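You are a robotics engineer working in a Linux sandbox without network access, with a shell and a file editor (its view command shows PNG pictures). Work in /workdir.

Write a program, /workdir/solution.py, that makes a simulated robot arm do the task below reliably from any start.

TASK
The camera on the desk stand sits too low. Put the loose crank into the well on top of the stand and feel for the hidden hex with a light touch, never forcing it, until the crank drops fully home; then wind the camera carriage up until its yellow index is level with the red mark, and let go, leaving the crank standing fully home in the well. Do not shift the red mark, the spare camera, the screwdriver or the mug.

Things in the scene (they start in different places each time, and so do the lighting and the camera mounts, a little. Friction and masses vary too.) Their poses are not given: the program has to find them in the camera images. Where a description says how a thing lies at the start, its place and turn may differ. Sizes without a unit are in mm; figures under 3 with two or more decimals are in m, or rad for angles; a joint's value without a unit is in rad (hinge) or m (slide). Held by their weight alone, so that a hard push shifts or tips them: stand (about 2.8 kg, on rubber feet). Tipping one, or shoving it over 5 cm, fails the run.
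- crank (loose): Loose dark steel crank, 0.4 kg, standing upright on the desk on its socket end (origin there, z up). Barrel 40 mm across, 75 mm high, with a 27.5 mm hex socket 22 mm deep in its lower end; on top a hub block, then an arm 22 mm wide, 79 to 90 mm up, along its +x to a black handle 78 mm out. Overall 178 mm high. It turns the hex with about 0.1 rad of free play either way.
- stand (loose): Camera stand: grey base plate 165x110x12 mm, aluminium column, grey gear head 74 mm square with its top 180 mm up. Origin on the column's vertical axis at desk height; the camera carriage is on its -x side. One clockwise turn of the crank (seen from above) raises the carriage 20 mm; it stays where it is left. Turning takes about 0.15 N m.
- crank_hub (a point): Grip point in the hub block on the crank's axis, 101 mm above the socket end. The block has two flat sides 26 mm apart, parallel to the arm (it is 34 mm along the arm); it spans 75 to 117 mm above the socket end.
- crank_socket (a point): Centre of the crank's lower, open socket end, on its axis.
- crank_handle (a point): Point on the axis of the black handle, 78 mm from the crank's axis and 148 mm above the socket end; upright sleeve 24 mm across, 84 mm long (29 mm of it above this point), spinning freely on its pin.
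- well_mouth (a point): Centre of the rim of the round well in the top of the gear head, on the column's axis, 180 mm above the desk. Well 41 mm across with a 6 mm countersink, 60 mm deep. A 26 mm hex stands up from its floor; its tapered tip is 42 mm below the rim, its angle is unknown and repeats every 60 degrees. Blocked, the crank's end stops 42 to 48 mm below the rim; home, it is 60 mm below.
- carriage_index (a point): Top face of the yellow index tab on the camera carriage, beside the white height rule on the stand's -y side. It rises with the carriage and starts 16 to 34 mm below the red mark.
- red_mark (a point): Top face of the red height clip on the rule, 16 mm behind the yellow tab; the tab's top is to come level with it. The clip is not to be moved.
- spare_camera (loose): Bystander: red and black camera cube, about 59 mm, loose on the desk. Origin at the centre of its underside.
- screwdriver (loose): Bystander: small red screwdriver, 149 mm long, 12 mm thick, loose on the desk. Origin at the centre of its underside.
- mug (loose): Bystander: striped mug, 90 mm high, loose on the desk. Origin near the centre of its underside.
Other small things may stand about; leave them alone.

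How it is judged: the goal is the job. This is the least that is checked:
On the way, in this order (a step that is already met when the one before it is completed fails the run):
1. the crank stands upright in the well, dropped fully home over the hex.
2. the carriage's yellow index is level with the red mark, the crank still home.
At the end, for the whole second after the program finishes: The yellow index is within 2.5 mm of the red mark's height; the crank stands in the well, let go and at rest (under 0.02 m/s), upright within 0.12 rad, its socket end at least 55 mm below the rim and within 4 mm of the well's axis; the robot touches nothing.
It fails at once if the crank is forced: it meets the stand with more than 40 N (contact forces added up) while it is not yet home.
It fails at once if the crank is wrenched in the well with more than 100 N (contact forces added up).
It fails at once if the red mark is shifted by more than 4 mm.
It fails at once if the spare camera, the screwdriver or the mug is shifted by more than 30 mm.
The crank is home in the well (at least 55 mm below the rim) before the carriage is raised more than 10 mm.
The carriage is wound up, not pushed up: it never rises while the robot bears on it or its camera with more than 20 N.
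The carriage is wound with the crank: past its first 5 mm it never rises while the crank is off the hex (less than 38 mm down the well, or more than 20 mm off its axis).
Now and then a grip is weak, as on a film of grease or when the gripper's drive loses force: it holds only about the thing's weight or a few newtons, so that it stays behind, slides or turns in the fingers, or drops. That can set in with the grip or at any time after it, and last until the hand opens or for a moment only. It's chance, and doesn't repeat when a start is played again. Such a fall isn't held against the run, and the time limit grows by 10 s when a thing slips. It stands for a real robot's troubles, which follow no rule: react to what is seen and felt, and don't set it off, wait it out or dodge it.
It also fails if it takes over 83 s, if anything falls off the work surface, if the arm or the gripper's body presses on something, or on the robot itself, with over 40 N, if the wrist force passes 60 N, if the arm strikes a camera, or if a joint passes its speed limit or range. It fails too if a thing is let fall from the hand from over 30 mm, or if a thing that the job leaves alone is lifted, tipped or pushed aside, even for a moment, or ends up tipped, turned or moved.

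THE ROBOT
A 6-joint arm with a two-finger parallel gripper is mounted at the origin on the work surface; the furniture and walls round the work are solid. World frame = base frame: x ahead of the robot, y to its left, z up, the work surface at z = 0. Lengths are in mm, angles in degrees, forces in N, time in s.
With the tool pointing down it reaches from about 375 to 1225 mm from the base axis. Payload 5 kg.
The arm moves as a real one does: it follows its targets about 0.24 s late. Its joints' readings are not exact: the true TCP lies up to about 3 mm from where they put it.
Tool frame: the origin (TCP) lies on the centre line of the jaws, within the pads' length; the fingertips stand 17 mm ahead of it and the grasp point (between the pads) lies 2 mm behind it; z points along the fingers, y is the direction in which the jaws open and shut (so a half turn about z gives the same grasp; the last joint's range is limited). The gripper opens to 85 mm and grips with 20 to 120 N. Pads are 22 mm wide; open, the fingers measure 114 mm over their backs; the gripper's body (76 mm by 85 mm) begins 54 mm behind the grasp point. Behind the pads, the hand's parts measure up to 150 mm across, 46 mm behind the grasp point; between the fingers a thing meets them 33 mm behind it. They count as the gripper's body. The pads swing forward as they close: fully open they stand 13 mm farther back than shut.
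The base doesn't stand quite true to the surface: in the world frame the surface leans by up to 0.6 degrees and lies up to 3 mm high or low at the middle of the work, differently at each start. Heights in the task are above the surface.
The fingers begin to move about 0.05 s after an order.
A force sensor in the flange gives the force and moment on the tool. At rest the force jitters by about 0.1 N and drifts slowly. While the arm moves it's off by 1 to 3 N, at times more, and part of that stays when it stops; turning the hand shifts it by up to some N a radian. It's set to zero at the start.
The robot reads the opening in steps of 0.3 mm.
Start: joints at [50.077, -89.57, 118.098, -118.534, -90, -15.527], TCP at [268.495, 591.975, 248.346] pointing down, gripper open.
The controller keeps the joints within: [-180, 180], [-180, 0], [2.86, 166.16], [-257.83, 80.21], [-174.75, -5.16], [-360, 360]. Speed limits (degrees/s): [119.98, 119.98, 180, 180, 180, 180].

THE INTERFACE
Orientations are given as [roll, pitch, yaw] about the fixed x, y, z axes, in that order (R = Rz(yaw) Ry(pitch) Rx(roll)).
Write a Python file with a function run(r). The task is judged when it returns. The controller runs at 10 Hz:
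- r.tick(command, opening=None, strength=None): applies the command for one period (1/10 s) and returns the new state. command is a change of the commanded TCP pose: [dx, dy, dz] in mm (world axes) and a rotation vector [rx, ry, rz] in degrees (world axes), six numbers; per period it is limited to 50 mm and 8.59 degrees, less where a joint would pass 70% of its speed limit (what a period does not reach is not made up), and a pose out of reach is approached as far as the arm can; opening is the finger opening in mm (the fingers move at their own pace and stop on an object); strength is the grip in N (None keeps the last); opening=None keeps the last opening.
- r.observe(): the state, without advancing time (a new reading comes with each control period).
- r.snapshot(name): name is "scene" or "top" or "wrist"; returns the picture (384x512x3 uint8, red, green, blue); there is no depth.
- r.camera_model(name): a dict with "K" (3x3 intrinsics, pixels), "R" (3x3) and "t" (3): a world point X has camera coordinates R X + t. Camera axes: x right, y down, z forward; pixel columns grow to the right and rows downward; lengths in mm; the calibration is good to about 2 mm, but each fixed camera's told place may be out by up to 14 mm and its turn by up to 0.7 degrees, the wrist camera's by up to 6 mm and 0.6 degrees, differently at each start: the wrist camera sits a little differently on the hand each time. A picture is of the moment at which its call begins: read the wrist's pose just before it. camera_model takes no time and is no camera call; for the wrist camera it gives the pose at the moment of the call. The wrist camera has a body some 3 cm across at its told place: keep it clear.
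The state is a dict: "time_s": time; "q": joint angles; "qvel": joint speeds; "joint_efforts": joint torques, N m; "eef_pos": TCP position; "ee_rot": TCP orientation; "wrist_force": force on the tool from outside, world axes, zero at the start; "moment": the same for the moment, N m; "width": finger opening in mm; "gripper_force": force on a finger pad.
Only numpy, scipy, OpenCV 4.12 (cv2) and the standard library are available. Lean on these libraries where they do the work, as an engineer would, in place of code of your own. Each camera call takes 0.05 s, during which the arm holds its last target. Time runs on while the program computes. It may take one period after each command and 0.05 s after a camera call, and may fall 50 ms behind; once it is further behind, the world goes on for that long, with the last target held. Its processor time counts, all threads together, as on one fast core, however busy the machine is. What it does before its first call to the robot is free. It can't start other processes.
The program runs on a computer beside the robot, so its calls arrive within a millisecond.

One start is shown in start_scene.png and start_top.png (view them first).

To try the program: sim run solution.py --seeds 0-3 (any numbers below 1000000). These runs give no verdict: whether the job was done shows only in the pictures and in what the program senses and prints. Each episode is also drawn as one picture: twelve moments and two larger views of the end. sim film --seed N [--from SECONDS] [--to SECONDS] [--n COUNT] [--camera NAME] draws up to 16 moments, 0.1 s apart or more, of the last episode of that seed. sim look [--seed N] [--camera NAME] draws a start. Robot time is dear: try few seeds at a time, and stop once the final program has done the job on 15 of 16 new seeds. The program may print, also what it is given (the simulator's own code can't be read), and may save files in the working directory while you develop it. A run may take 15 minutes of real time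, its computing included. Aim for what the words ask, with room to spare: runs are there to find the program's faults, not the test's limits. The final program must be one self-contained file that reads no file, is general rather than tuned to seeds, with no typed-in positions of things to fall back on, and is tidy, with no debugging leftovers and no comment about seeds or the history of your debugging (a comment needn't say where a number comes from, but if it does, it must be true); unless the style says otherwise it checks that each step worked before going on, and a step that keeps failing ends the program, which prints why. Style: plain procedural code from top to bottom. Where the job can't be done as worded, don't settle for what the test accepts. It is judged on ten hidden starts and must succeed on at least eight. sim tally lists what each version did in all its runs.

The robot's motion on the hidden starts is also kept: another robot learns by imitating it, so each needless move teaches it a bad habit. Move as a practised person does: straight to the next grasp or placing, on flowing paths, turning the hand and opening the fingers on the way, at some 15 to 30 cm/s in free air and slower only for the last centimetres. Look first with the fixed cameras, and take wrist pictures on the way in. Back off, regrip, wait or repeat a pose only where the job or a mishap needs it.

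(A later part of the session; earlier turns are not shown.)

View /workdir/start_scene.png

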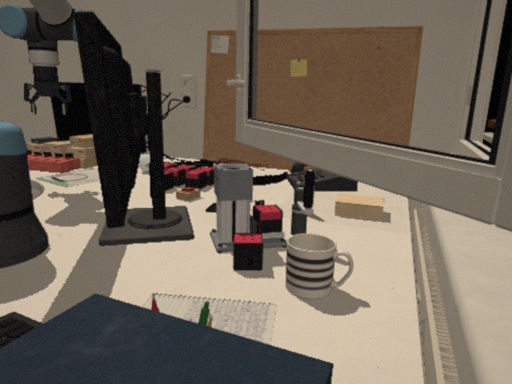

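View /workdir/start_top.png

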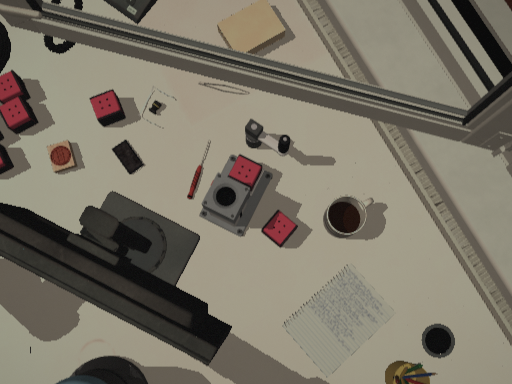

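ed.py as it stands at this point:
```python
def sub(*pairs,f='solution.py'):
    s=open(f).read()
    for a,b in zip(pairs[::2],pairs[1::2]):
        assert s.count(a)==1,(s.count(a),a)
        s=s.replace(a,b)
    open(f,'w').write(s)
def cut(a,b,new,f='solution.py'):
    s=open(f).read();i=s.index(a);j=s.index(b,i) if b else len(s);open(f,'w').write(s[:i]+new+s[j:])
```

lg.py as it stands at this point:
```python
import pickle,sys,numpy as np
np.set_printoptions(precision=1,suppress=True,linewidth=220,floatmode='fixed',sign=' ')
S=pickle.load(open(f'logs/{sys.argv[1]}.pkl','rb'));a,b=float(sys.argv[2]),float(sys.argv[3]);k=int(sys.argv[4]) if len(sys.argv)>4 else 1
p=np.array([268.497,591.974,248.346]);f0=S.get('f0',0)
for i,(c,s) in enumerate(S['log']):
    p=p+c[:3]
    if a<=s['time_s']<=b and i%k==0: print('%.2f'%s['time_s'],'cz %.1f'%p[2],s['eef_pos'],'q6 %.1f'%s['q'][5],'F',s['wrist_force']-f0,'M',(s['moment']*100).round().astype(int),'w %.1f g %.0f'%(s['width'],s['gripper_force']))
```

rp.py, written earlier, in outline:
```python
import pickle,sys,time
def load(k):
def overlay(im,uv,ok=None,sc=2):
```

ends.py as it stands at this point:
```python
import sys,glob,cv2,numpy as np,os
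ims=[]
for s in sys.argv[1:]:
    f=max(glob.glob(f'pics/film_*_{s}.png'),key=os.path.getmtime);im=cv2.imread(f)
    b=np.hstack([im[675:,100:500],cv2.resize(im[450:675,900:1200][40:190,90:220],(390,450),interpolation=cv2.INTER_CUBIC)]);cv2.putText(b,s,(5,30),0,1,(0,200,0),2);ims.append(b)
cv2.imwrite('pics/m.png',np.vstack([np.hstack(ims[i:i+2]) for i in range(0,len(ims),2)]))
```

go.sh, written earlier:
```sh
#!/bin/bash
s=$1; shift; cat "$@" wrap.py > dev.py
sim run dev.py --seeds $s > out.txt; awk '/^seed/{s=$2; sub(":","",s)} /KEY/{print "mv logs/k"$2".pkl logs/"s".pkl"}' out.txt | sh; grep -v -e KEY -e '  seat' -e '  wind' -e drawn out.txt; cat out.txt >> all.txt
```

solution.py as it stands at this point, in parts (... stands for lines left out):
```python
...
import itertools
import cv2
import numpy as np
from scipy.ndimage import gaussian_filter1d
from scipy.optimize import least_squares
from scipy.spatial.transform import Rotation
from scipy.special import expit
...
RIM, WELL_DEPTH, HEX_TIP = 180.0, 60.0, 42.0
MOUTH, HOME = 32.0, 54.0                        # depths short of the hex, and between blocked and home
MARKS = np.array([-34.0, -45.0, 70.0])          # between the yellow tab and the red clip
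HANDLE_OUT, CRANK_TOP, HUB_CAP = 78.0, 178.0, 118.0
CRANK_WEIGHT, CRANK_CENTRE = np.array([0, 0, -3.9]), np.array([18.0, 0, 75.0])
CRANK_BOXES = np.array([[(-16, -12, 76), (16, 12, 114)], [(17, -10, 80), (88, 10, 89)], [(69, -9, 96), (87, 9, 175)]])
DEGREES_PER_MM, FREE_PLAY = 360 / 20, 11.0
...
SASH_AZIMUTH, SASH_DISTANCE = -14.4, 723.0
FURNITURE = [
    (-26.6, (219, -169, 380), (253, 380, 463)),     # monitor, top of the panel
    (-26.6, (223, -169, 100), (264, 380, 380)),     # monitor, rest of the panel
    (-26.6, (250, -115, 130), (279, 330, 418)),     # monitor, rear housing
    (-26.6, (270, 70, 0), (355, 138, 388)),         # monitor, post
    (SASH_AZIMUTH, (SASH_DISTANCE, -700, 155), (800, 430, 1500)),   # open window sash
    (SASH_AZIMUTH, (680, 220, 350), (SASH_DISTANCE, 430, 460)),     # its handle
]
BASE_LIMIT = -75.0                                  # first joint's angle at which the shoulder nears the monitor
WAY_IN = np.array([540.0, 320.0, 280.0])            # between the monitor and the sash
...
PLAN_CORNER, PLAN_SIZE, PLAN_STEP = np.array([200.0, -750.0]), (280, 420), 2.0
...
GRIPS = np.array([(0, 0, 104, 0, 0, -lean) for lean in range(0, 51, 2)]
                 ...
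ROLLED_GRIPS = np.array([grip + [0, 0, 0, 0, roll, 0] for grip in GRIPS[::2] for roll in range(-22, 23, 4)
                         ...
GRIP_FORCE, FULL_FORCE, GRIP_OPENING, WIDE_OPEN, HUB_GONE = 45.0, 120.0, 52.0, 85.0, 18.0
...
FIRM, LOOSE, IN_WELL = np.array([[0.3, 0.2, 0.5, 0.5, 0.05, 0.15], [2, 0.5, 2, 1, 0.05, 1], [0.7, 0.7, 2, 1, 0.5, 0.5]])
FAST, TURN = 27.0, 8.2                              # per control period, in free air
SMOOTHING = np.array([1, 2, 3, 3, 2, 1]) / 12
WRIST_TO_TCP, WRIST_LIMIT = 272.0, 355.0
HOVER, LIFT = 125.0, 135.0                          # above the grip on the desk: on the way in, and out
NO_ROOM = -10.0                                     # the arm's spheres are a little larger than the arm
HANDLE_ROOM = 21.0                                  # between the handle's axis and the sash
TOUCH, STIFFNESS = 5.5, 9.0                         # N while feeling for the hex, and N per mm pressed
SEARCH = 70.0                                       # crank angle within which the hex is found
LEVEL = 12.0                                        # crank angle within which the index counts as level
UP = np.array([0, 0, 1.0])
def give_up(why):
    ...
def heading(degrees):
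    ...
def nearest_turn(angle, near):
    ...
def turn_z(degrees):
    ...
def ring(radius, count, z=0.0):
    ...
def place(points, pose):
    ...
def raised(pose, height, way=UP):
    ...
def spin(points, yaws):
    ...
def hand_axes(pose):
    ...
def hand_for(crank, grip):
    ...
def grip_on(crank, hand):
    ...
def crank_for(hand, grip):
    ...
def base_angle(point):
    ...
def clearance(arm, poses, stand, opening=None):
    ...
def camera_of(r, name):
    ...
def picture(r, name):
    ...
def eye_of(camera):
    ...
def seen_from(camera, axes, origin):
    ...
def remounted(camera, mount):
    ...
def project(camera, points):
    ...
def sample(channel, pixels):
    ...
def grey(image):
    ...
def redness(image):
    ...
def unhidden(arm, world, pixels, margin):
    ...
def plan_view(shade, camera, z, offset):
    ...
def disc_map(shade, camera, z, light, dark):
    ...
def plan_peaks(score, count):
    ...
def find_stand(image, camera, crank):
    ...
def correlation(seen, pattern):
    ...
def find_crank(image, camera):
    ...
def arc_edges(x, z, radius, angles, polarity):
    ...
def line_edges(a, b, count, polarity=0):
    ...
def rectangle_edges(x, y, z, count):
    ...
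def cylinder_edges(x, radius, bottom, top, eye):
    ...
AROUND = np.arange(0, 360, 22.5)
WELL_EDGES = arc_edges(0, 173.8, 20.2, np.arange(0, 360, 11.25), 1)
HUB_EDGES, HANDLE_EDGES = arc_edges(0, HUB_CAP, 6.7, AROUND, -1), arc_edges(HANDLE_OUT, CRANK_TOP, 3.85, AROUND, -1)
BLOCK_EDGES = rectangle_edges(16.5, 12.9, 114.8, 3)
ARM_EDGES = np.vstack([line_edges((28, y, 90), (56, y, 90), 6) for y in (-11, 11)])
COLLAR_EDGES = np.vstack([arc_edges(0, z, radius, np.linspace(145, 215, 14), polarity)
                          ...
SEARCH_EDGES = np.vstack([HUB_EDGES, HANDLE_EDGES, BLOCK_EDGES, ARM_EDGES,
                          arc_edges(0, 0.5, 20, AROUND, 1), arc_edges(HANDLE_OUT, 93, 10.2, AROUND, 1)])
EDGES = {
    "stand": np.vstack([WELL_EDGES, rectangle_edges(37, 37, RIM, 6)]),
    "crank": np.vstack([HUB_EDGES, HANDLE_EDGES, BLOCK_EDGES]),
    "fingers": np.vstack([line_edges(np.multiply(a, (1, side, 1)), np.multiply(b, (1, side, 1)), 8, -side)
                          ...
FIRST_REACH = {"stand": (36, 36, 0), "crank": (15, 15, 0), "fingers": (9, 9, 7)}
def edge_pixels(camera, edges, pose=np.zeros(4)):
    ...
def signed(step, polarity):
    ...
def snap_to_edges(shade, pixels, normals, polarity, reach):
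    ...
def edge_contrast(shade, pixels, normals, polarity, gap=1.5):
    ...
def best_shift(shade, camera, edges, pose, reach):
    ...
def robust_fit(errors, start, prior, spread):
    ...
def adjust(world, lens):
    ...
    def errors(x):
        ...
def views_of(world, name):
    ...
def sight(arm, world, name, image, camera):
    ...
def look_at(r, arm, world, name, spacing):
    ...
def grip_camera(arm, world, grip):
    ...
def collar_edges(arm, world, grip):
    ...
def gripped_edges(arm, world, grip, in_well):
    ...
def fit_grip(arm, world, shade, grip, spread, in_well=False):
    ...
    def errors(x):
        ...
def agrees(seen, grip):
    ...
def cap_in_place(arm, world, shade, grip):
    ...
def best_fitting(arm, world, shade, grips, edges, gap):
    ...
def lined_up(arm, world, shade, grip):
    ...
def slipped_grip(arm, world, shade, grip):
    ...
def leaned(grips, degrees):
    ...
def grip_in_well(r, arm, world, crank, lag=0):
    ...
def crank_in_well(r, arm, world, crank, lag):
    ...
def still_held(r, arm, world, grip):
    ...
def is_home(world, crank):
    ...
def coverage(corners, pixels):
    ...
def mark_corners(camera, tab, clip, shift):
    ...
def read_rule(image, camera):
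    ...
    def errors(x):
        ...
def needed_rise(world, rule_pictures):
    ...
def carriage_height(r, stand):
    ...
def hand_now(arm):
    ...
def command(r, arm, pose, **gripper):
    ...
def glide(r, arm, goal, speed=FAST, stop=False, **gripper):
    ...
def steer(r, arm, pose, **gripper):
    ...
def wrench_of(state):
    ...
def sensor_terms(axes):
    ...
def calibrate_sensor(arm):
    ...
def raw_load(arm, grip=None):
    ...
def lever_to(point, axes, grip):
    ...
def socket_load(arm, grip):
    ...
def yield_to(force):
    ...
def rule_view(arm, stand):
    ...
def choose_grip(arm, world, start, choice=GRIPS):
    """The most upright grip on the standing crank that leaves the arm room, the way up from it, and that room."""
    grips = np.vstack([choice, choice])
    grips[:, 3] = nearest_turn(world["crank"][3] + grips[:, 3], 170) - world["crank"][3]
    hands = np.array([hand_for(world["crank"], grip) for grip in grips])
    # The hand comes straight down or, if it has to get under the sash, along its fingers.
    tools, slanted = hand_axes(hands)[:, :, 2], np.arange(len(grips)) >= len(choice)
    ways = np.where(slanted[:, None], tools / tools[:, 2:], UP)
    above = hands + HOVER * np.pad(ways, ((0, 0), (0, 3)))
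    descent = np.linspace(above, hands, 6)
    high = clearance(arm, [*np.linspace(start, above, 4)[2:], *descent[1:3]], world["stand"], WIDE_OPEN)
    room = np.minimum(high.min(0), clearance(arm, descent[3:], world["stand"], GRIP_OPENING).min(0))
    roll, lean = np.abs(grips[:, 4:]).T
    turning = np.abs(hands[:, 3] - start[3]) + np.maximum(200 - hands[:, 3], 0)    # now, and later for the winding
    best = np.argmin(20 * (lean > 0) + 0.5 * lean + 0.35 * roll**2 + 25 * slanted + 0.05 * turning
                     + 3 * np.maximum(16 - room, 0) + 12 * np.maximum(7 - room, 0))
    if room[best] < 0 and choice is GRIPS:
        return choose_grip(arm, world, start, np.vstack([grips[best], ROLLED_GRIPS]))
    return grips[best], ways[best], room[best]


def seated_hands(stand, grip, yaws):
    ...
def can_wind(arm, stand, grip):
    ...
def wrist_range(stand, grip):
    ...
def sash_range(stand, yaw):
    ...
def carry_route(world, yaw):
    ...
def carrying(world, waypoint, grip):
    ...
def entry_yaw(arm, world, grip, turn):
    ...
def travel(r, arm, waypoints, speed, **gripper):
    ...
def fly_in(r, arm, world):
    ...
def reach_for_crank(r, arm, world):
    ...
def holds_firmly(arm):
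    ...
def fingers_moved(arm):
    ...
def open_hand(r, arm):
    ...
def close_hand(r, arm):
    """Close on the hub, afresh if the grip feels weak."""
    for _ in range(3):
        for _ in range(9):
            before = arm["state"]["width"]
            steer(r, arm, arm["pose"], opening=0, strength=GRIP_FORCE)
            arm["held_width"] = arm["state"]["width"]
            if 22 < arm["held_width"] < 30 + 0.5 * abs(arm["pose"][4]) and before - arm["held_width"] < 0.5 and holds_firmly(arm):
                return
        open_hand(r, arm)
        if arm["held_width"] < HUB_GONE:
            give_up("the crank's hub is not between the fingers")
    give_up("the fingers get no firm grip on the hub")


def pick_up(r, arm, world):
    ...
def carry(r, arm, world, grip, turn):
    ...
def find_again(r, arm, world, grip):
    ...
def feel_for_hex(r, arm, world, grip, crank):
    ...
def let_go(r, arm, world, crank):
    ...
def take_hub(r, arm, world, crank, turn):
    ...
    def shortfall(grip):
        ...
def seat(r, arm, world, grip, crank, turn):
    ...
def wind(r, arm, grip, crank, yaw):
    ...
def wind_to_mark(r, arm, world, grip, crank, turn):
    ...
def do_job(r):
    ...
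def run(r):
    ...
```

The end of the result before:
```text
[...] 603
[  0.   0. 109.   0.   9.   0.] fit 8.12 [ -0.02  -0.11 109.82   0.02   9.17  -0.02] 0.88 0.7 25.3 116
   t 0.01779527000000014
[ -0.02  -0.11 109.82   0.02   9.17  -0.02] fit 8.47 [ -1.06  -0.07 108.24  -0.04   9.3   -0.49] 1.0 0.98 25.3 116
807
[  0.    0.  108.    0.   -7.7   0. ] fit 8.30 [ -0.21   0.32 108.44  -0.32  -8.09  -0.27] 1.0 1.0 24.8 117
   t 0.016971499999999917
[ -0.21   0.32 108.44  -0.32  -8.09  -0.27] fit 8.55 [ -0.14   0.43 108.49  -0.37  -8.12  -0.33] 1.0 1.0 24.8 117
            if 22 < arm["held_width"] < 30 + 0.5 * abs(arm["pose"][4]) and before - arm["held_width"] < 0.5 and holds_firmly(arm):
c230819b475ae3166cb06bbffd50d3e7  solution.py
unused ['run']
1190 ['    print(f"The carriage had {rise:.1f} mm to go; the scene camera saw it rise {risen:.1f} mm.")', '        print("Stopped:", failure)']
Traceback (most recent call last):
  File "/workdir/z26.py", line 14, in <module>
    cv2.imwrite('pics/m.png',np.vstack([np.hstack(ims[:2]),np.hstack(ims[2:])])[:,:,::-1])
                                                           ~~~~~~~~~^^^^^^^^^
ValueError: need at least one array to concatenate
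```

```bash
cd /workdir && python - <<'E'
from ed import *
sub('''    """Close on the hub, afresh if the grip feels weak."""
''','''    """Close on the hub, afresh if the grip feels weak."""
    widest = 30 + 0.5 * abs(arm["pose"][4])
''','''< 30 + 0.5 * abs(arm["pose"][4]) and''','''< widest and''',f='devsol.py')
E
grep -v '# DEV' devsol.py > solution.py && awk 'length>120' solution.py; python -c "import solution"; md5sum solution.py; sim run solution.py --seeds 900-905 | grep -v -e drawn -e printed
```

```text
640f9f296d74c6f2c73bda05023c0149  solution.py
seed 900: ran (27.32 s, 0.07 s of it while the program computed)
  peaks (forces smoothed over 0.04 s; joint_speed as a share of its limit): {'wrist_N': 26.38, 'joint_speed': 0.49}
    The carriage had 20.5 mm to go; the scene camera saw it rise 19.0 mm.
seed 901: ran (26.02 s, 0.07 s of it while the program computed)
  peaks (forces smoothed over 0.04 s; joint_speed as a share of its limit): {'wrist_N': 9.26, 'joint_speed': 0.56}
    The carriage had 26.5 mm to go; the scene camera saw it rise 26.8 mm.
seed 902: ran (25.32 s, 0.07 s of it while the program computed)
  peaks (forces smoothed over 0.04 s; joint_speed as a share of its limit): {'wrist_N': 14.89, 'joint_speed': 0.56}
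    The carriage had 20.3 mm to go; the scene camera saw it rise 20.2 mm.
seed 903: ran (26.4 s, 0.05 s of it while the program computed)
  peaks (forces smoothed over 0.04 s; joint_speed as a share of its limit): {'wrist_N': 23.05, 'joint_speed': 0.57}
    The carriage had 26.6 mm to go; the scene camera saw it rise 26.0 mm.
seed 904: ran (26.07 s, 0.07 s of it while the program computed)
  peaks (forces smoothed over 0.04 s; joint_speed as a share of its limit): {'wrist_N': 16.64, 'joint_speed': 0.56}
    The carriage had 30.4 mm to go; the scene camera saw it rise 30.1 mm.
seed 905: ran (24.95 s, 0.05 s of it while the program computed)
  peaks (forces smoothed over 0.04 s; joint_speed as a share of its limit): {'wrist_N': 15.94, 'joint_speed': 0.45}
    The carriage had 18.9 mm to go; the scene camera saw it rise 18.8 mm.
6 run
```

```bash
cd /workdir && sim run solution.py --seeds 906-910 | grep -v -e drawn -e printed
```

```text
seed 906: stopped at 7.72 s: the force at the wrist passed 60 N (7.72 s, 0.07 s of it while the program computed)
  peaks (forces smoothed over 0.04 s; joint_speed as a share of its limit): {'wrist_N': 60.84, 'joint_speed': 0.6}
seed 907: ran (24.66 s, 0.06 s of it while the program computed)
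  peaks (forces smoothed over 0.04 s; joint_speed as a share of its limit): {'wrist_N': 14.63, 'joint_speed': 0.59}
    The carriage had 18.8 mm to go; the scene camera saw it rise 18.4 mm.
seed 908: ran (29.17 s, 0.07 s of it while the program computed)
  peaks (forces smoothed over 0.04 s; joint_speed as a share of its limit): {'wrist_N': 13.5, 'joint_speed': 0.46}
    The carriage had 26.9 mm to go; the scene camera saw it rise 26.4 mm.
seed 909: ran (26.57 s, 0.07 s of it while the program computed)
  peaks (forces smoothed over 0.04 s; joint_speed as a share of its limit): {'wrist_N': 25.3, 'joint_speed': 0.54}
    The carriage had 20.3 mm to go; the scene camera saw it rise 20.3 mm.
seed 910: ran (27.42 s, 0.07 s of it while the program computed)
  peaks (forces smoothed over 0.04 s; joint_speed as a share of its limit): {'wrist_N': 13.13, 'joint_speed': 0.59}
    The carriage had 21.7 mm to go; the scene camera saw it rise 22.3 mm.
5 run
```

```bash
cd /workdir && cp $(ls -t pics/film_*_906.png | head -1) pics/a.png; ./go.sh 906 devsol.py; python lg.py 906 6.5 8
```

View /workdir/pics/a.png

```text
seed 906: stopped at 7.68 s: the force at the wrist passed 60 N (7.68 s, 0.05 s of it while the program computed)
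  peaks (forces smoothed over 0.04 s; joint_speed as a share of its limit): {'wrist_N': 63.02, 'joint_speed': 0.6}
  printed:
    stand score 0.8969505
    grip [-13.07   0.   116.88 180.     0.   -28.  ] [0. 0. 1.] 11 [ 611.32 -354.53  116.88  330.      0.    -28.  ]
    grip [-13.07   0.   116.88 180.     0.   -28.  ] [0. 0. 1.] 11 [ 611.32 -354.53  116.88  330.      0.    -28.  ]
    grip [-13.07   0.   116.88 180.     0.   -28.  ] [0. 0. 1.] 14 [ 605.77 -364.55  116.88  330.      0.    -28.  ]
1 run
6.50 cz 242.4 [ 551.4 -285.9  242.4] q6 -297.5 F [-4.0 -2.4 -1.4] M [ 64 -19 -11] w 85.4 g 0
6.60 cz 242.1 [ 556.4 -292.7  242.2] q6 -304.4 F [-3.5  0.7 -0.1] M [ 68 -13 -13] w 85.4 g 0
6.70 cz 241.8 [ 562.0 -300.3  241.8] q6 -312.3 F [-5.0 -0.6  0.1] M [ 73  -3 -11] w 85.4 g 0
6.85 cz 241.6 [ 570.4 -312.1  241.4] q6 -324.5 F [-5.1 -2.4 -1.4] M [ 75  12 -14] w 85.4 g 0
6.95 cz 241.3 [ 575.4 -319.0  241.2] q6 -331.8 F [-3.6 -0.7  0.9] M [ 78  18 -15] w 85.4 g 0
7.05 cz 240.9 [ 581.1 -326.7  240.8] q6 -339.9 F [-4.2 -0.9  1.8] M [ 75  30 -14] w 85.4 g 0
7.15 cz 239.4 [ 587.4 -334.5  240.4] q6 -348.3 F [-5.6 -2.2 -1.3] M [ 53  59 -22] w 85.1 g 0
7.30 cz 235.4 [ 606.4 -333.7  239.7] q6 -356.1 F [-2.9 -3.3  0.3] M [ 58  60 -17] w 84.9 g 0
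7.40 cz 227.8 [ 621.6 -326.7  238.4] q6 -358.3 F [-2.7 -3.5  0.8] M [ 59  61 -11] w 84.9 g 0
7.55 cz 216.4 [ 642.7 -313.7  232.6] q6 -359.5 F [-2.2 -2.5  0.7] M [66 60 -6] w 84.9 g 0
7.65 cz 202.7 [ 651.8 -308.5  227.8] q6 -359.7 F [ 17.6 -17.1  35.7] M [-463 -909 -134] w 84.9 g 18
```

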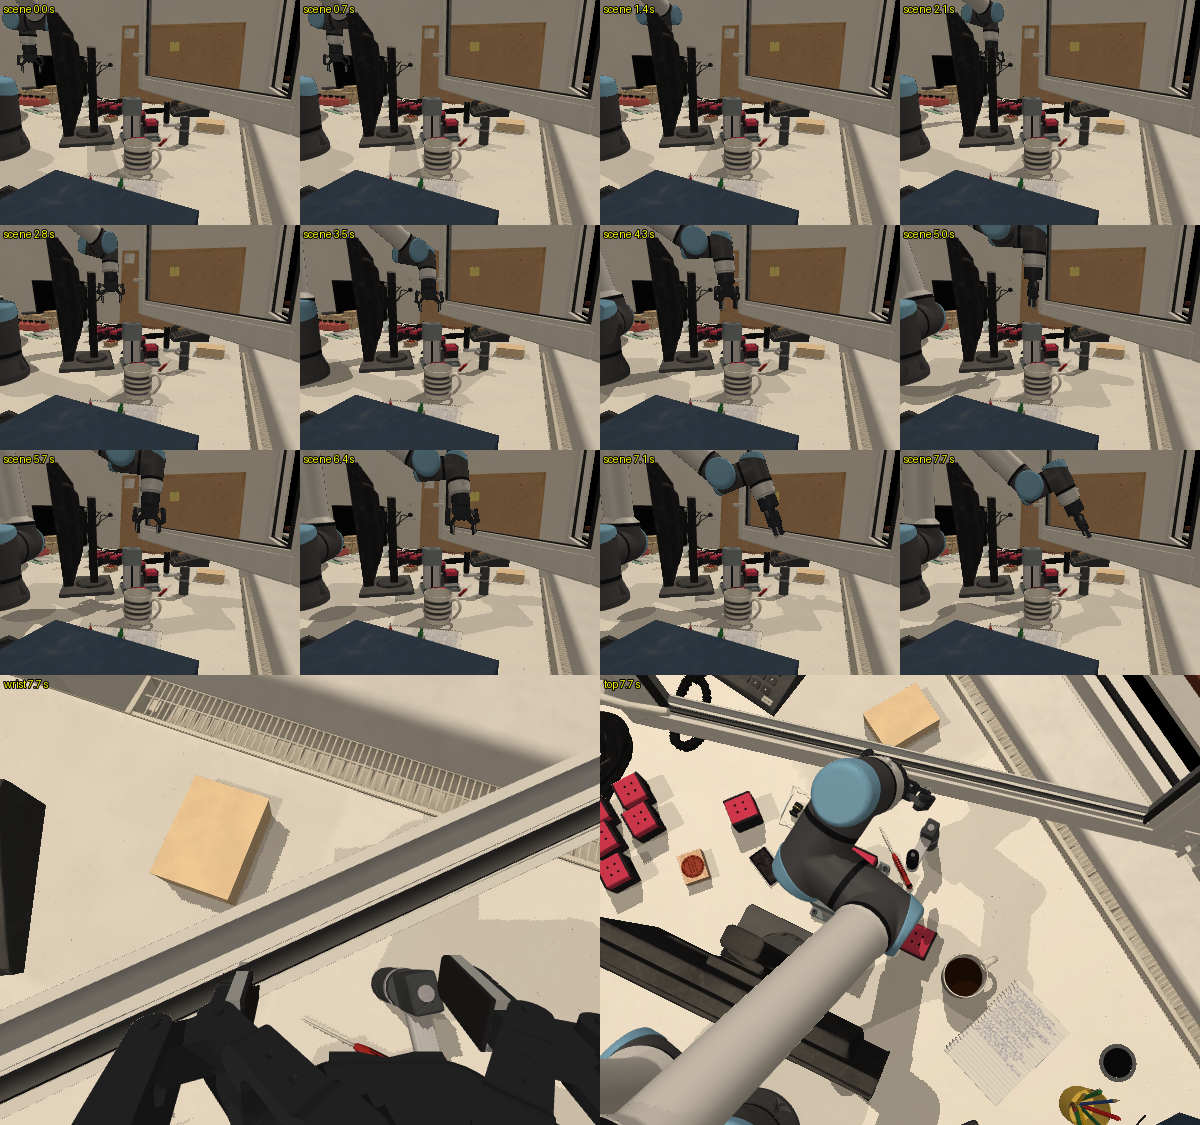

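```bash
cd /workdir && cat > z33.py <<'E'
from rp import *
import io,contextlib
S=load(906);arm=S['arm'];R=np.load('R.npy')
def q6(h):
    h=np.atleast_2d(h);ax=hand_axes(h);tool=ax[:,:,2];base=base_angle(h[:,:3]-WRIST_TO_TCP*tool)
    out=np.cross(tool,np.cross(UP,heading(base)));out/=np.linalg.norm(out,axis=1,keepdims=True);x=ax[:,:,0]
    return nearest_turn(np.degrees(np.arctan2((np.cross(out,x)*tool).sum(1),(out*x).sum(1))),base-h[:,3])
for k in(711,807):
    L=load(k);a=L['arm'];e=[]
    for c,s in L['log'][40:160:6]:
        a['state']=s;e.append(nearest_turn(q6(hand_now(a))[0]-s['q'][5],0))
    print('model error',np.abs(e).max())
for k in(711,807,808,906):
    w=load(k)['world'];R=np.vstack([R,np.r_[w['stand'],w['crank']]])
rng=np.random.default_rng(0);O=[]
while len(O)<900:
    x=R[rng.integers(len(R))].copy();x[4:6]+=rng.normal(0,12,2);x[7]=rng.uniform(0,360)
    if np.hypot(*(x[4:6]-x[:2]))<105 or SASH_DISTANCE-heading(SASH_AZIMUTH)@(x[4:7]+78*heading(x[7]))<15: continue
    w={'stand':x[:4],'crank':x[4:]};s=np.r_[x[:3]+[-15,20,245],60,0,0];turn=rng.uniform(16,34)*18+11
    with contextlib.redirect_stdout(io.StringIO()):
        g,w['way_up'],room=choose_grip(arm,w,s);w['roll']=g[4];h=hand_for(w['crank'],g);ab=raised(h,HOVER,w['way_up'])
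        g=g*[1,1,1,1,.6,1];y=entry_yaw(arm,w,g,turn)
    P=[carrying(w,p,g) for p in carry_route(w,y)]+seated_hands(x[:4],g,[y-SEARCH])
    A=np.vstack([np.linspace(s,ab,12),np.linspace(ab,h,4)]);B=np.vstack([np.linspace(a,b,12) for a,b in zip(P,P[1:])])
    O.append([np.abs(q6(A)).max(),np.abs(q6(B)).max(),room,clearance(arm,A[:12],x[:4],WIDE_OPEN).min(),clearance(arm,B,x[:4]).min(),*x[[0,1,4,5,7]],*g[3:],y])
O=np.array(O);print('q6>358: approach',(O[:,0]>358).mean(),'carry',(O[:,1]>358).mean(),O[:,:2].max(0))
for t in(0,-10):print(t,'room',(O[:,2]<t).mean(),'approach',((O[:,3]<t)&(O[:,2]>-10)).mean(),'carry',((O[:,4]<t)&(O[:,2]>-10)).mean())
print(O[(O[:,2:5].min(1)<-5)|(O[:,:2].max(1)>358)].round()[:40])
E
python z33.py | head -6; python - <<'E'
from ed import *
sub('''    grips[:, 3] = nearest_turn(world["crank"][3] + grips[:, 3], 170) - world["crank"][3]
''','''    roll, lean = np.abs(grips[:, 4:]).T
    greatest_yaw = base_angle(world["crank"][:3]) + WRIST_LIMIT - 0.7 * np.hypot(roll, lean)
    grips[:, 3] = nearest_turn(world["crank"][3] + grips[:, 3], greatest_yaw - 180) - world["crank"][3]
''','''    roll, lean = np.abs(grips[:, 4:]).T
    turning''','''    turning''',f='devsol.py')
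E
python z33.py
```

```text
model error 0.0279206815323505
model error 0.02593936894908211
q6>358: approach 0.008888888888888889 carry 0.01 [403.48 403.48]
0 room 0.024444444444444446 approach 0.005555555555555556 carry 0.027777777777777776
-10 room 0.008888888888888889 approach 0.0 carry 0.014444444444444444
[[ 376.  376.   11.   33.   33.  508. -200.  496. -497.  316.    0.    0.  -12.  277.]
model error 0.0279206815323505
model error 0.02593936894908211
q6>358: approach 0.0 carry 0.0 [347.51 347.51]
0 room 0.024444444444444446 approach 0.0044444444444444444 carry 0.02666666666666667
-10 room 0.008888888888888889 approach 0.0 carry 0.014444444444444444
[[ 271.  271.   16.   39.  -32.  497. -139.  359. -374.  226.    0.   -6.  -44.  129.]
 [ 259.  259.   -9.   39.   28.  498. -244.  309. -304.   26.  180.   -8.  -28.  -50.]
 [ 125.  205.  -20.  -20.  -20.  485. -194.  634. -327.  263. -180.   -1.    0.  343.]
 [ 137.  154.   16.   16.  -43.  594. -274.  442. -344.   67.    0.    0.  -28.  105.]
 [ 117.  320.   -5.   19.   29.  485. -194.  623. -307.   72.    0.  -13.    0.  285.]
 [ 268.  268.   17.   41.   -8.  522. -222.  353. -436.  215.    0.    0.  -34.  110.]
 [ 268.  268.   17.   40.  -35.  522. -222.  362. -420.  220.    0.    0.  -40.  106.]
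 [ 274.  274.   14.   42.  -17.  503. -283.  353. -386.  225.    0.   -6.  -40.  110.]
 [ 276.  276.    8.   37.  -26.  500. -220.  414. -364.  232.    0.    0.  -36.  107.]
 [ 148.  244.  -20.  -20.  -20.  485. -194.  633. -330.  106.    0.   -1.    0.  203.]
 [ 279.  296.   15.   13.  -42.  526. -132.  418. -389.  234.    0.    0.  -42.  273.]
 [ 101.  205.  -20.  -20.  -20.  485. -194.  632. -332.  239. -180.   -1.    0.  343.]
 [ 121.  145.  -20.  -20.  -20.  461. -176.  610. -364.   76.   -0.    0.    0.  103.]
 [ 141.  166.    6.    6.  -31.  524. -140.  466. -284.   59.    0.    0.  -50.  116.]
 [ 117.  165.  -20.  -20.  -20.  485. -194.  626. -330.   75.    0.   -1.    0.  123.]
 [ 231.  231.   16.   38.   -6.  562. -144.  367. -251.  195.    0.    0.  -34.  109.]
 [ 237.  237.   17.   38.   -8.  562. -144.  373. -268.  202.   -0.    0.  -36.  108.]
 [ 140.  144.   10.   10.  -29.  562. -144.  373. -265.   71.   -0.    8.  -40.   95.]
 [ 281.  294.   16.   41.  -11.  526. -132.  413. -404.  232.    0.    0.  -32.  270.]
 [ 118.  185.  -20.  -20.  -20.  506. -102.  628. -328.  256. -180.   -1.    0.  333.]
 [ 135.  285.   -9.   -0.   -0.  498. -244.  321. -295.  244. -180.    8.  -28.  430.]
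 [ 264.  284.  -20.  -20.  -20.  485. -194.  631. -330.  222.    0.    1.    0.  243.]
 [ 101.  183.   -7.   33.   26.  485. -194.  643. -315.  192. -180.   -6.  -24.  316.]
 [ 169.  169.   17.   17.  -41.  562. -144.  354. -248.  100.   -0.    0.  -44.  112.]
 [ 158.  167.   16.   29.   -8.  510. -182.  415. -234.   90.    0.    0.  -40.  119.]
 [ 108.  155.  -20.  -20.  -20.  485. -194.  634. -306.  248. -180.   -1.    0.  293.]
 [ 279.  282.   14.   13.  -46.  526. -132.  403. -399.  233.    0.    0.  -44.  261.]
 [ 240.  240.    0.   13.  -47.  562. -144.  389. -243.  220.    0.    0.  -50.  220.]
 [ 125.  195.   -8.   -8.   -8.  498. -244.  318. -316.  231. -180.    8.  -24.  343.]
 [ 144.  150.   16.   30.   -8.  594. -274.  433. -351.   82.    0.    0.  -14.  105.]
 [ 249.  249.   16.   42.  -24.  550. -142.  325. -389.  201.   -0.    0.  -38.  116.]]
```

```bash
cd /workdir && python - <<'E'
from ed import *
sub('''    best = np.argmin(20 * (lean > 0) + 0.5 * lean + 0.35 * roll**2 + 25 * slanted + 0.05 * turning
                     + 3 * np.maximum(16 - room, 0) + 12 * np.maximum(7 - room, 0))
    if room[best] < 0 and choice is GRIPS:''','''    unwieldy = np.maximum(lean - 30, 0)                                             # to carry to the well
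    best = np.argmin(20 * (lean > 0) + 0.5 * lean + 8 * unwieldy + 0.35 * roll**2 + 25 * slanted + 0.05 * turning
                     + 3 * np.maximum(16 - room, 0) + 12 * np.maximum(7 - room, 0))
    if (room[best] < 0 or unwieldy[best]) and choice is GRIPS:''',f='devsol.py')
E
echo "print('rolled',(abs(O[:,11])>0).mean(),'lean>30',(O[:,12]<-30).mean(),'both',((abs(O[:,11])>0)&(O[:,12]<-20)&(O[:,10]%360==0)).mean())" >> z33.py; python z33.py
```

```text
model error 0.0279206815323505
model error 0.02593936894908211
q6>358: approach 0.0 carry 0.0 [347.51 347.51]
0 room 0.024444444444444446 approach 0.0044444444444444444 carry 0.011111111111111112
-10 room 0.008888888888888889 approach 0.0 carry 0.0011111111111111111
[[ 259.  259.   -9.   39.   28.  498. -244.  309. -304.   26.  180.   -8.  -28.  -50.]
 [ 125.  205.  -20.  -20.  -20.  485. -194.  634. -327.  263. -180.   -1.    0.  343.]
 [ 137.  154.   16.   16.  -43.  594. -274.  442. -344.   67.    0.    0.  -28.  105.]
 [ 117.  320.   -5.   19.   29.  485. -194.  623. -307.   72.    0.  -13.    0.  285.]
 [ 148.  244.  -20.  -20.  -20.  485. -194.  633. -330.  106.    0.   -1.    0.  203.]
 [ 101.  205.  -20.  -20.  -20.  485. -194.  632. -332.  239. -180.   -1.    0.  343.]
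 [ 121.  145.  -20.  -20.  -20.  461. -176.  610. -364.   76.   -0.    0.    0.  103.]
 [ 117.  165.  -20.  -20.  -20.  485. -194.  626. -330.   75.    0.   -1.    0.  123.]
 [ 118.  185.  -20.  -20.  -20.  506. -102.  628. -328.  256. -180.   -1.    0.  333.]
 [ 135.  285.   -9.   -0.   -0.  498. -244.  321. -295.  244. -180.    8.  -28.  430.]
 [ 264.  284.  -20.  -20.  -20.  485. -194.  631. -330.  222.    0.    1.    0.  243.]
 [ 101.  183.   -7.   33.   26.  485. -194.  643. -315.  192. -180.   -6.  -24.  316.]
 [ 108.  155.  -20.  -20.  -20.  485. -194.  634. -306.  248. -180.   -1.    0.  293.]
 [ 125.  195.   -8.   -8.   -8.  498. -244.  318. -316.  231. -180.    8.  -24.  343.]
 [ 144.  150.   16.   30.   -8.  594. -274.  433. -351.   82.    0.    0.  -14.  105.]]
rolled 0.14888888888888888 lean>30 0.01 both 0.014444444444444444
```

```bash
cd /workdir && grep -v '# DEV' devsol.py > solution.py && awk 'length>120' solution.py; python -c "import solution"; md5sum solution.py; sim run solution.py --seeds 906 | grep -v -e drawn -e printed
```

```text
e3cff0efe5bb19f10436a06dfa681f57  solution.py
seed 906: ran (27.45 s, 0.05 s of it while the program computed)
  peaks (forces smoothed over 0.04 s; joint_speed as a share of its limit): {'wrist_N': 15.47, 'joint_speed': 0.47}
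    The carriage had 20.5 mm to go; the scene camera saw it rise 19.1 mm.
1 run
```

```bash
cd /workdir && sim run solution.py --seeds 1000-1005 | grep -v -e drawn -e printed
```

```text
seed 1000: ran (26.72 s, 0.07 s of it while the program computed)
  peaks (forces smoothed over 0.04 s; joint_speed as a share of its limit): {'wrist_N': 15.59, 'joint_speed': 0.5}
    The carriage had 20.5 mm to go; the scene camera saw it rise 20.2 mm.
seed 1001: ran (30.47 s, 0.07 s of it while the program computed)
  peaks (forces smoothed over 0.04 s; joint_speed as a share of its limit): {'wrist_N': 9.41, 'joint_speed': 0.45}
    The carriage had 28.1 mm to go; the scene camera saw it rise 28.8 mm.
seed 1002: ran (28.57 s, 0.07 s of it while the program computed)
  peaks (forces smoothed over 0.04 s; joint_speed as a share of its limit): {'wrist_N': 19.7, 'joint_speed': 0.57}
    The carriage had 22.6 mm to go; the scene camera saw it rise 23.8 mm.
seed 1003: ran (27.17 s, 0.07 s of it while the program computed)
  peaks (forces smoothed over 0.04 s; joint_speed as a share of its limit): {'wrist_N': 12.35, 'joint_speed': 0.56}
    The carriage had 31.8 mm to go; the scene camera saw it rise 31.4 mm.
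seed 1004: ran (25.5 s)
  peaks (forces smoothed over 0.04 s; joint_speed as a share of its limit): {'wrist_N': 19.56, 'joint_speed': 0.45}
    The carriage had 23.4 mm to go; the scene camera saw it rise 23.6 mm.
seed 1005: ran (22.55 s)
  peaks (forces smoothed over 0.04 s; joint_speed as a share of its limit): {'wrist_N': 18.87, 'joint_speed': 0.57}
    The carriage had 16.4 mm to go; the scene camera saw it rise 16.2 mm.
6 run
```

```bash
cd /workdir && sim run solution.py --seeds 1006-1010 | grep -v -e drawn -e printed
```

```text
seed 1006: ran (32.25 s, 0.05 s of it while the program computed)
  peaks (forces smoothed over 0.04 s; joint_speed as a share of its limit): {'wrist_N': 12.19, 'joint_speed': 0.47}
    The carriage had 30.0 mm to go; the scene camera saw it rise 29.0 mm.
seed 1007: ran (28.67 s, 0.07 s of it while the program computed)
  peaks (forces smoothed over 0.04 s; joint_speed as a share of its limit): {'wrist_N': 16.49, 'joint_speed': 0.46}
    The carriage had 26.0 mm to go; the scene camera saw it rise 25.9 mm.
seed 1008: ran (27.87 s, 0.07 s of it while the program computed)
  peaks (forces smoothed over 0.04 s; joint_speed as a share of its limit): {'wrist_N': 14.87, 'joint_speed': 0.45}
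    The carriage had 25.5 mm to go; the scene camera saw it rise 24.8 mm.
seed 1009: ran (26.22 s, 0.07 s of it while the program computed)
  peaks (forces smoothed over 0.04 s; joint_speed as a share of its limit): {'wrist_N': 17.81, 'joint_speed': 0.56}
    The carriage had 24.7 mm to go; the scene camera saw it rise 24.5 mm.
seed 1010: ran (25.5 s)
  peaks (forces smoothed over 0.04 s; joint_speed as a share of its limit): {'wrist_N': 10.56, 'joint_speed': 0.48}
    The carriage had 26.8 mm to go; the scene camera saw it rise 27.4 mm.
5 run
```

```bash
cd /workdir && sim run solution.py --seeds 1011-1015 | grep -v -e drawn -e printed; python ends.py 1000 1001 1002 1003 1004 1005 1006 1007; cp pics/m.png pics/m1.png; python ends.py 1008 1009 1010 1011 1012 1013 1014 1015; sim tally | tail -12
```

View /workdir/pics/m1.png

View /workdir/pics/m.png

```text
seed 1011: ran (32.65 s, 0.15 s of it while the program computed)
  peaks (forces smoothed over 0.04 s; joint_speed as a share of its limit): {'wrist_N': 18.73, 'joint_speed': 0.45}
    The carriage had 28.9 mm to go; the scene camera saw it rise 28.0 mm.
seed 1012: ran (30.45 s)
  peaks (forces smoothed over 0.04 s; joint_speed as a share of its limit): {'wrist_N': 13.14, 'joint_speed': 0.59}
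    The carriage had 24.0 mm to go; the scene camera saw it rise 24.5 mm.
seed 1013: ran (28.46 s, 0.06 s of it while the program computed)
  peaks (forces smoothed over 0.04 s; joint_speed as a share of its limit): {'wrist_N': 12.78, 'joint_speed': 0.45}
    The carriage had 22.9 mm to go; the scene camera saw it rise 22.3 mm.
seed 1014: ran (25.96 s, 0.06 s of it while the program computed)
  peaks (forces smoothed over 0.04 s; joint_speed as a share of its limit): {'wrist_N': 20.18, 'joint_speed': 0.59}
    The carriage had 18.6 mm to go; the scene camera saw it rise 18.4 mm.
seed 1015: ran (26.61 s, 0.06 s of it while the program computed)
  peaks (forces smoothed over 0.04 s; joint_speed as a share of its limit): {'wrist_N': 12.83, 'joint_speed': 0.54}
    The carriage had 20.3 mm to go; the scene camera saw it rise 21.4 mm.
5 run
version 43, dev.py: 3 runs, on seeds 711-713; peak wrist force 15 N, highest fall 25 mm, largest shift of a thing to be left alone 0 mm
version 44, dev.py: 1 runs, on seeds 711; peak wrist force 41 N, highest fall 0 mm, largest shift of a thing to be left alone 0 mm
version 45, dev.py: 1 runs, on seeds 711; peak wrist force 13 N, highest fall 0 mm, largest shift of a thing to be left alone 0 mm
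version 46, dev.py: 1 runs, on seeds 712; peak wrist force 15 N, highest fall 0 mm, largest shift of a thing to be left alone 0 mm
version 47, dev.py: 1 runs, on seeds 713; peak wrist force 12 N, highest fall 21 mm, largest shift of a thing to be left alone 0 mm
version 48, solution.py: 11 runs, on seeds 800-810; peak wrist force 24 N, highest fall 0 mm, largest shift of a thing to be left alone 0 mm
version 49, dev.py: 2 runs, on seeds 807-808; peak wrist force 1 N, highest fall 0 mm, largest shift of a thing to be left alone 0 mm
version 50, dev.py: 2 runs, on seeds 807-808; peak wrist force 11 N, highest fall 0 mm, largest shift of a thing to be left alone 0 mm
version 51, dev.py: 1 runs, on seeds 603; peak wrist force 16 N, highest fall 0 mm, largest shift of a thing to be left alone 0 mm
version 52, solution.py: 11 runs, on seeds 900-910; peak wrist force 61 N, highest fall 0 mm, largest shift of a thing to be left alone 0 mm
version 53, dev.py: 1 runs, on seeds 906; peak wrist force 63 N, highest fall 0 mm, largest shift of a thing to be left alone 0 mm
version 54, solution.py as it stands: 17 runs, on seeds 906,1000-1015; peak wrist force 20 N, highest fall 0 mm, largest shift of a thing to be left alone 0 mm
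```

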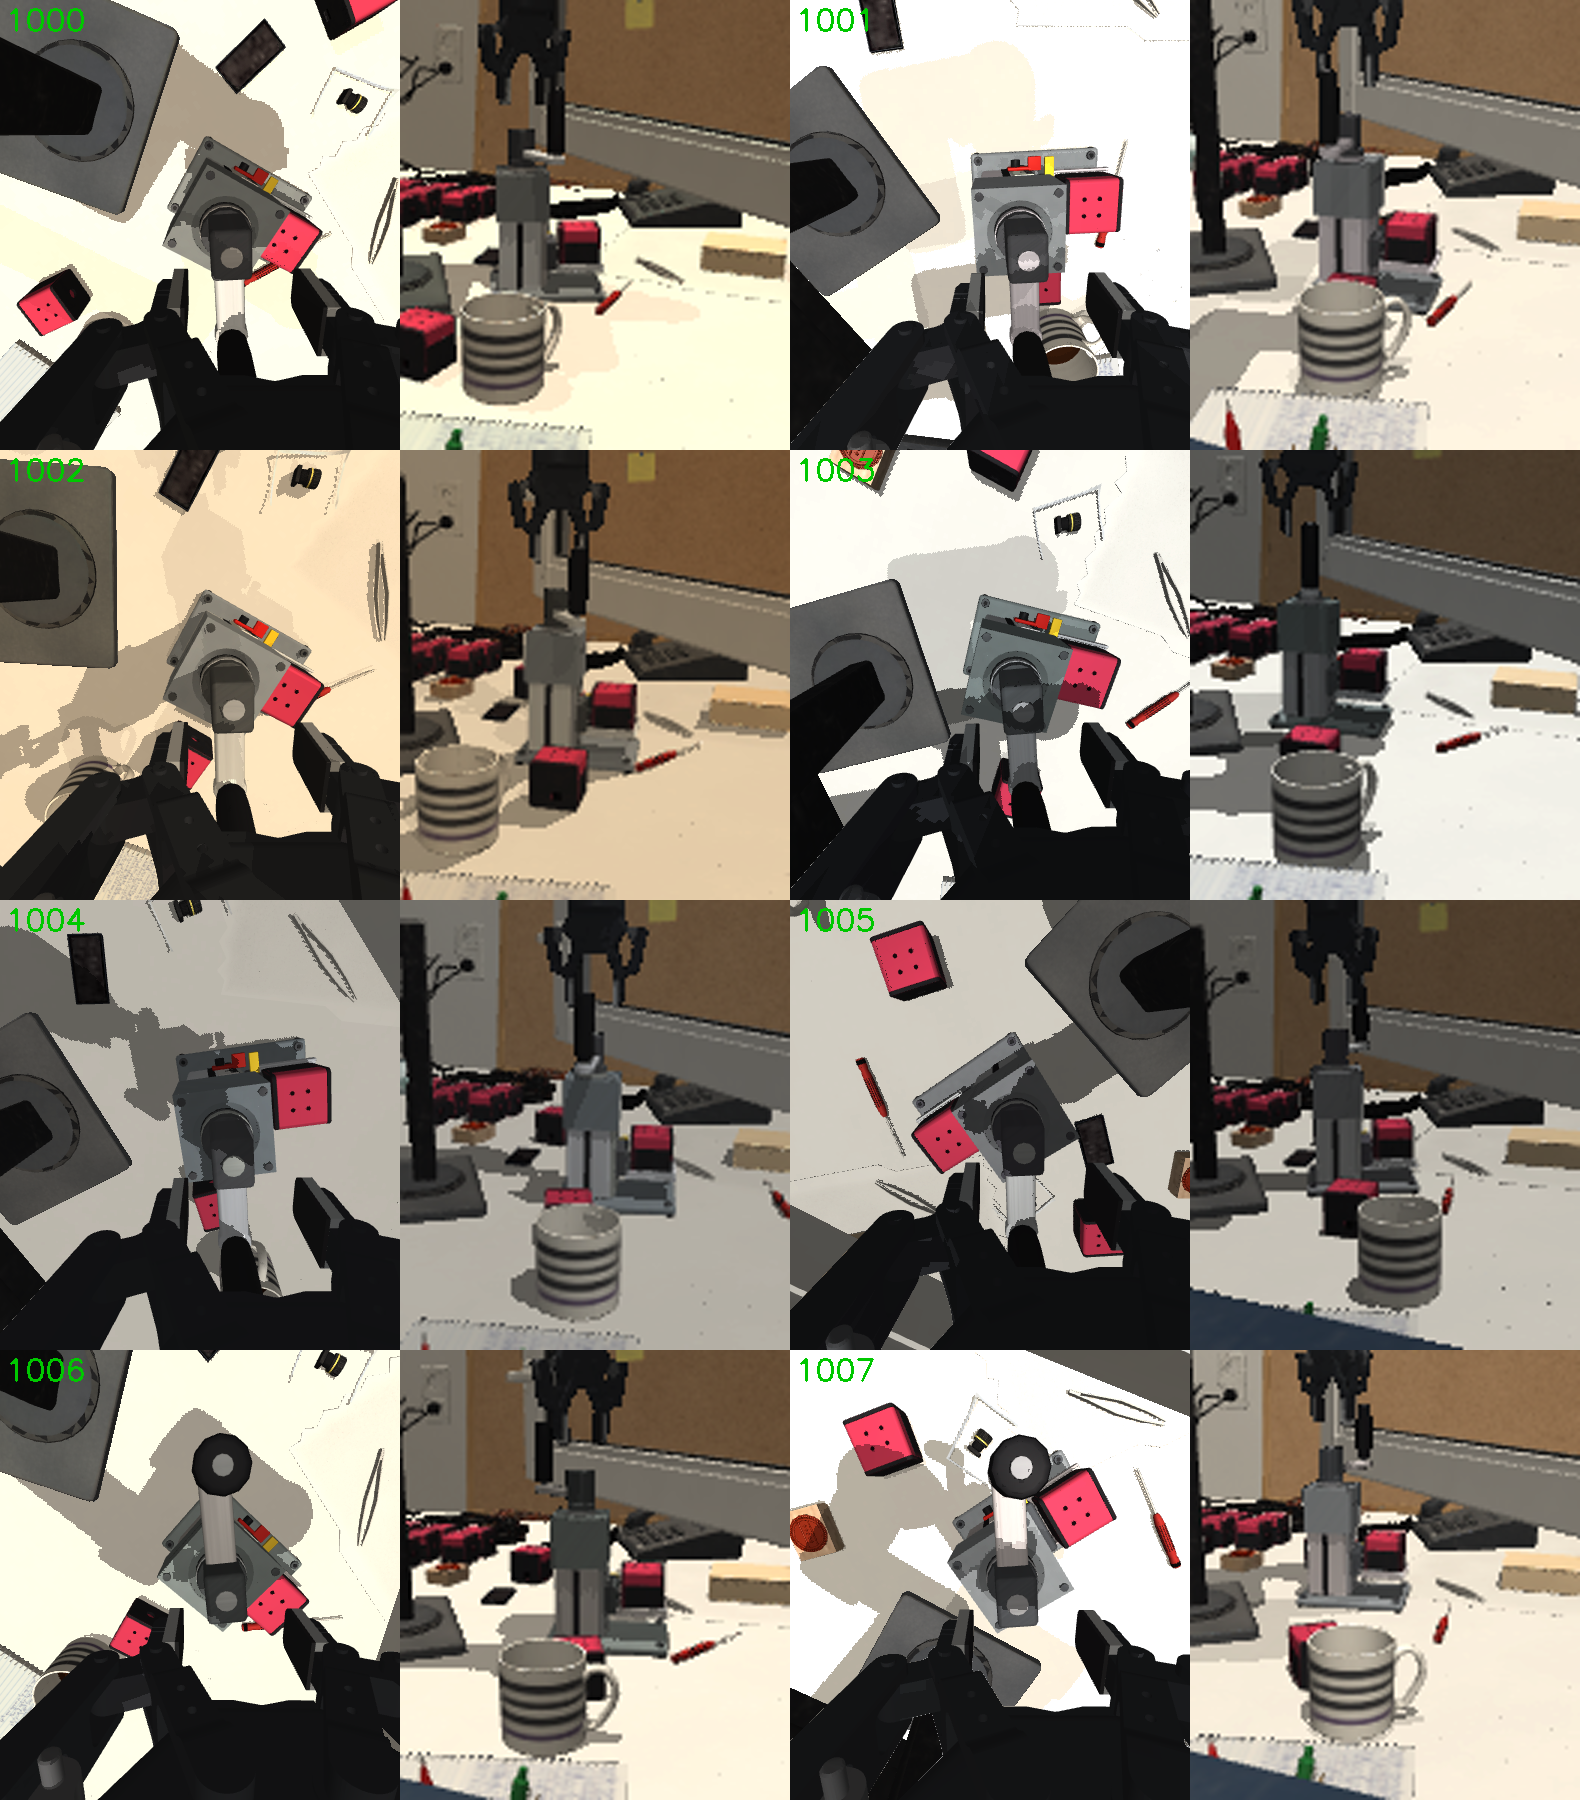

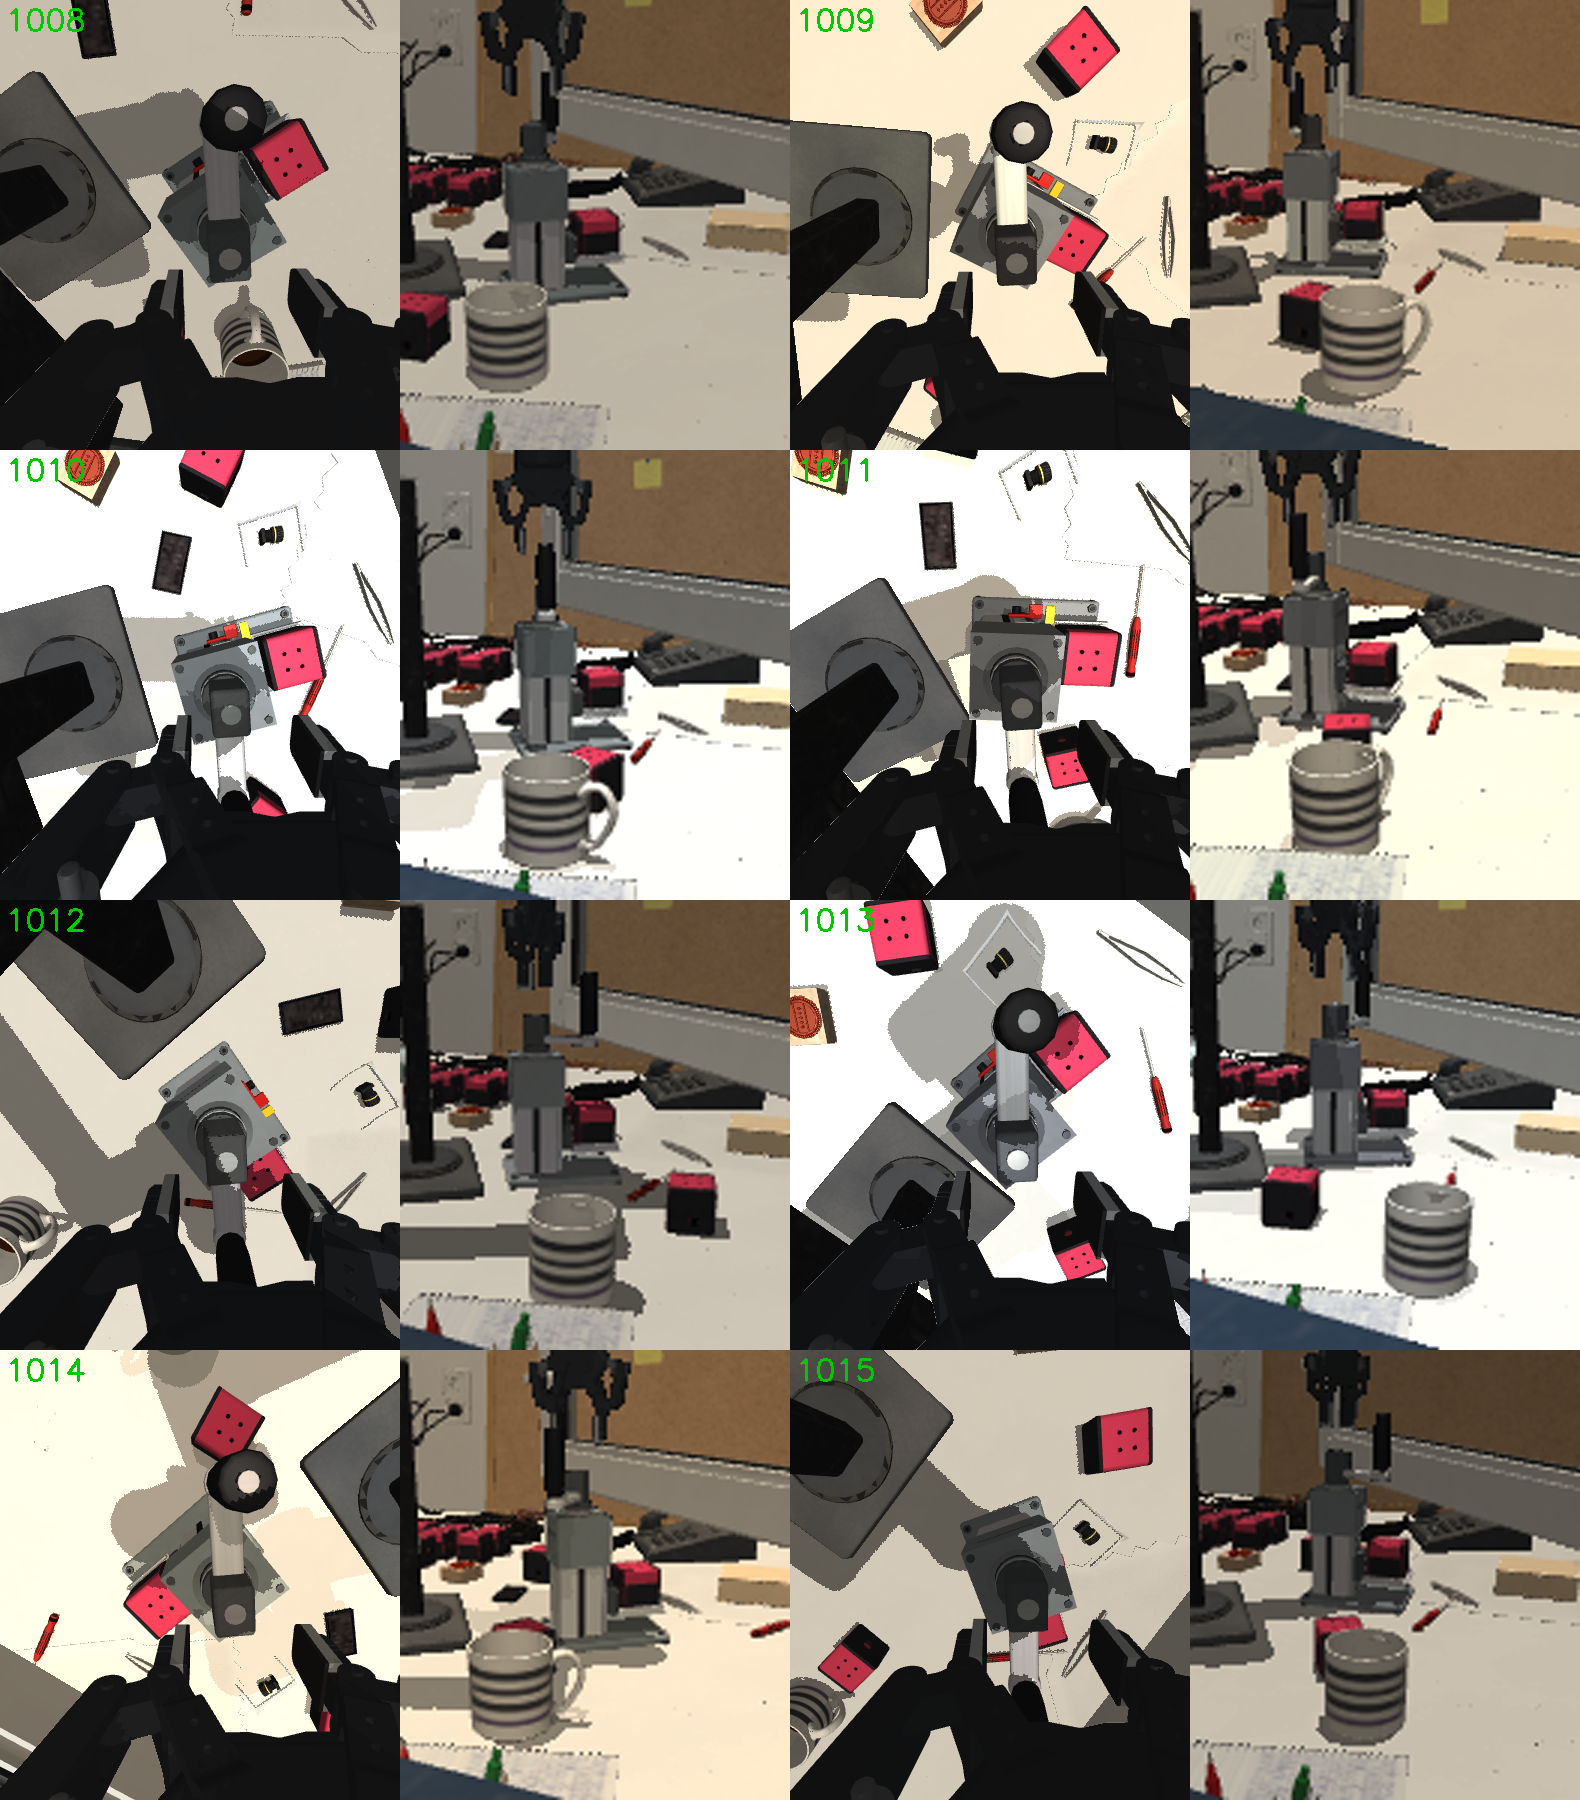

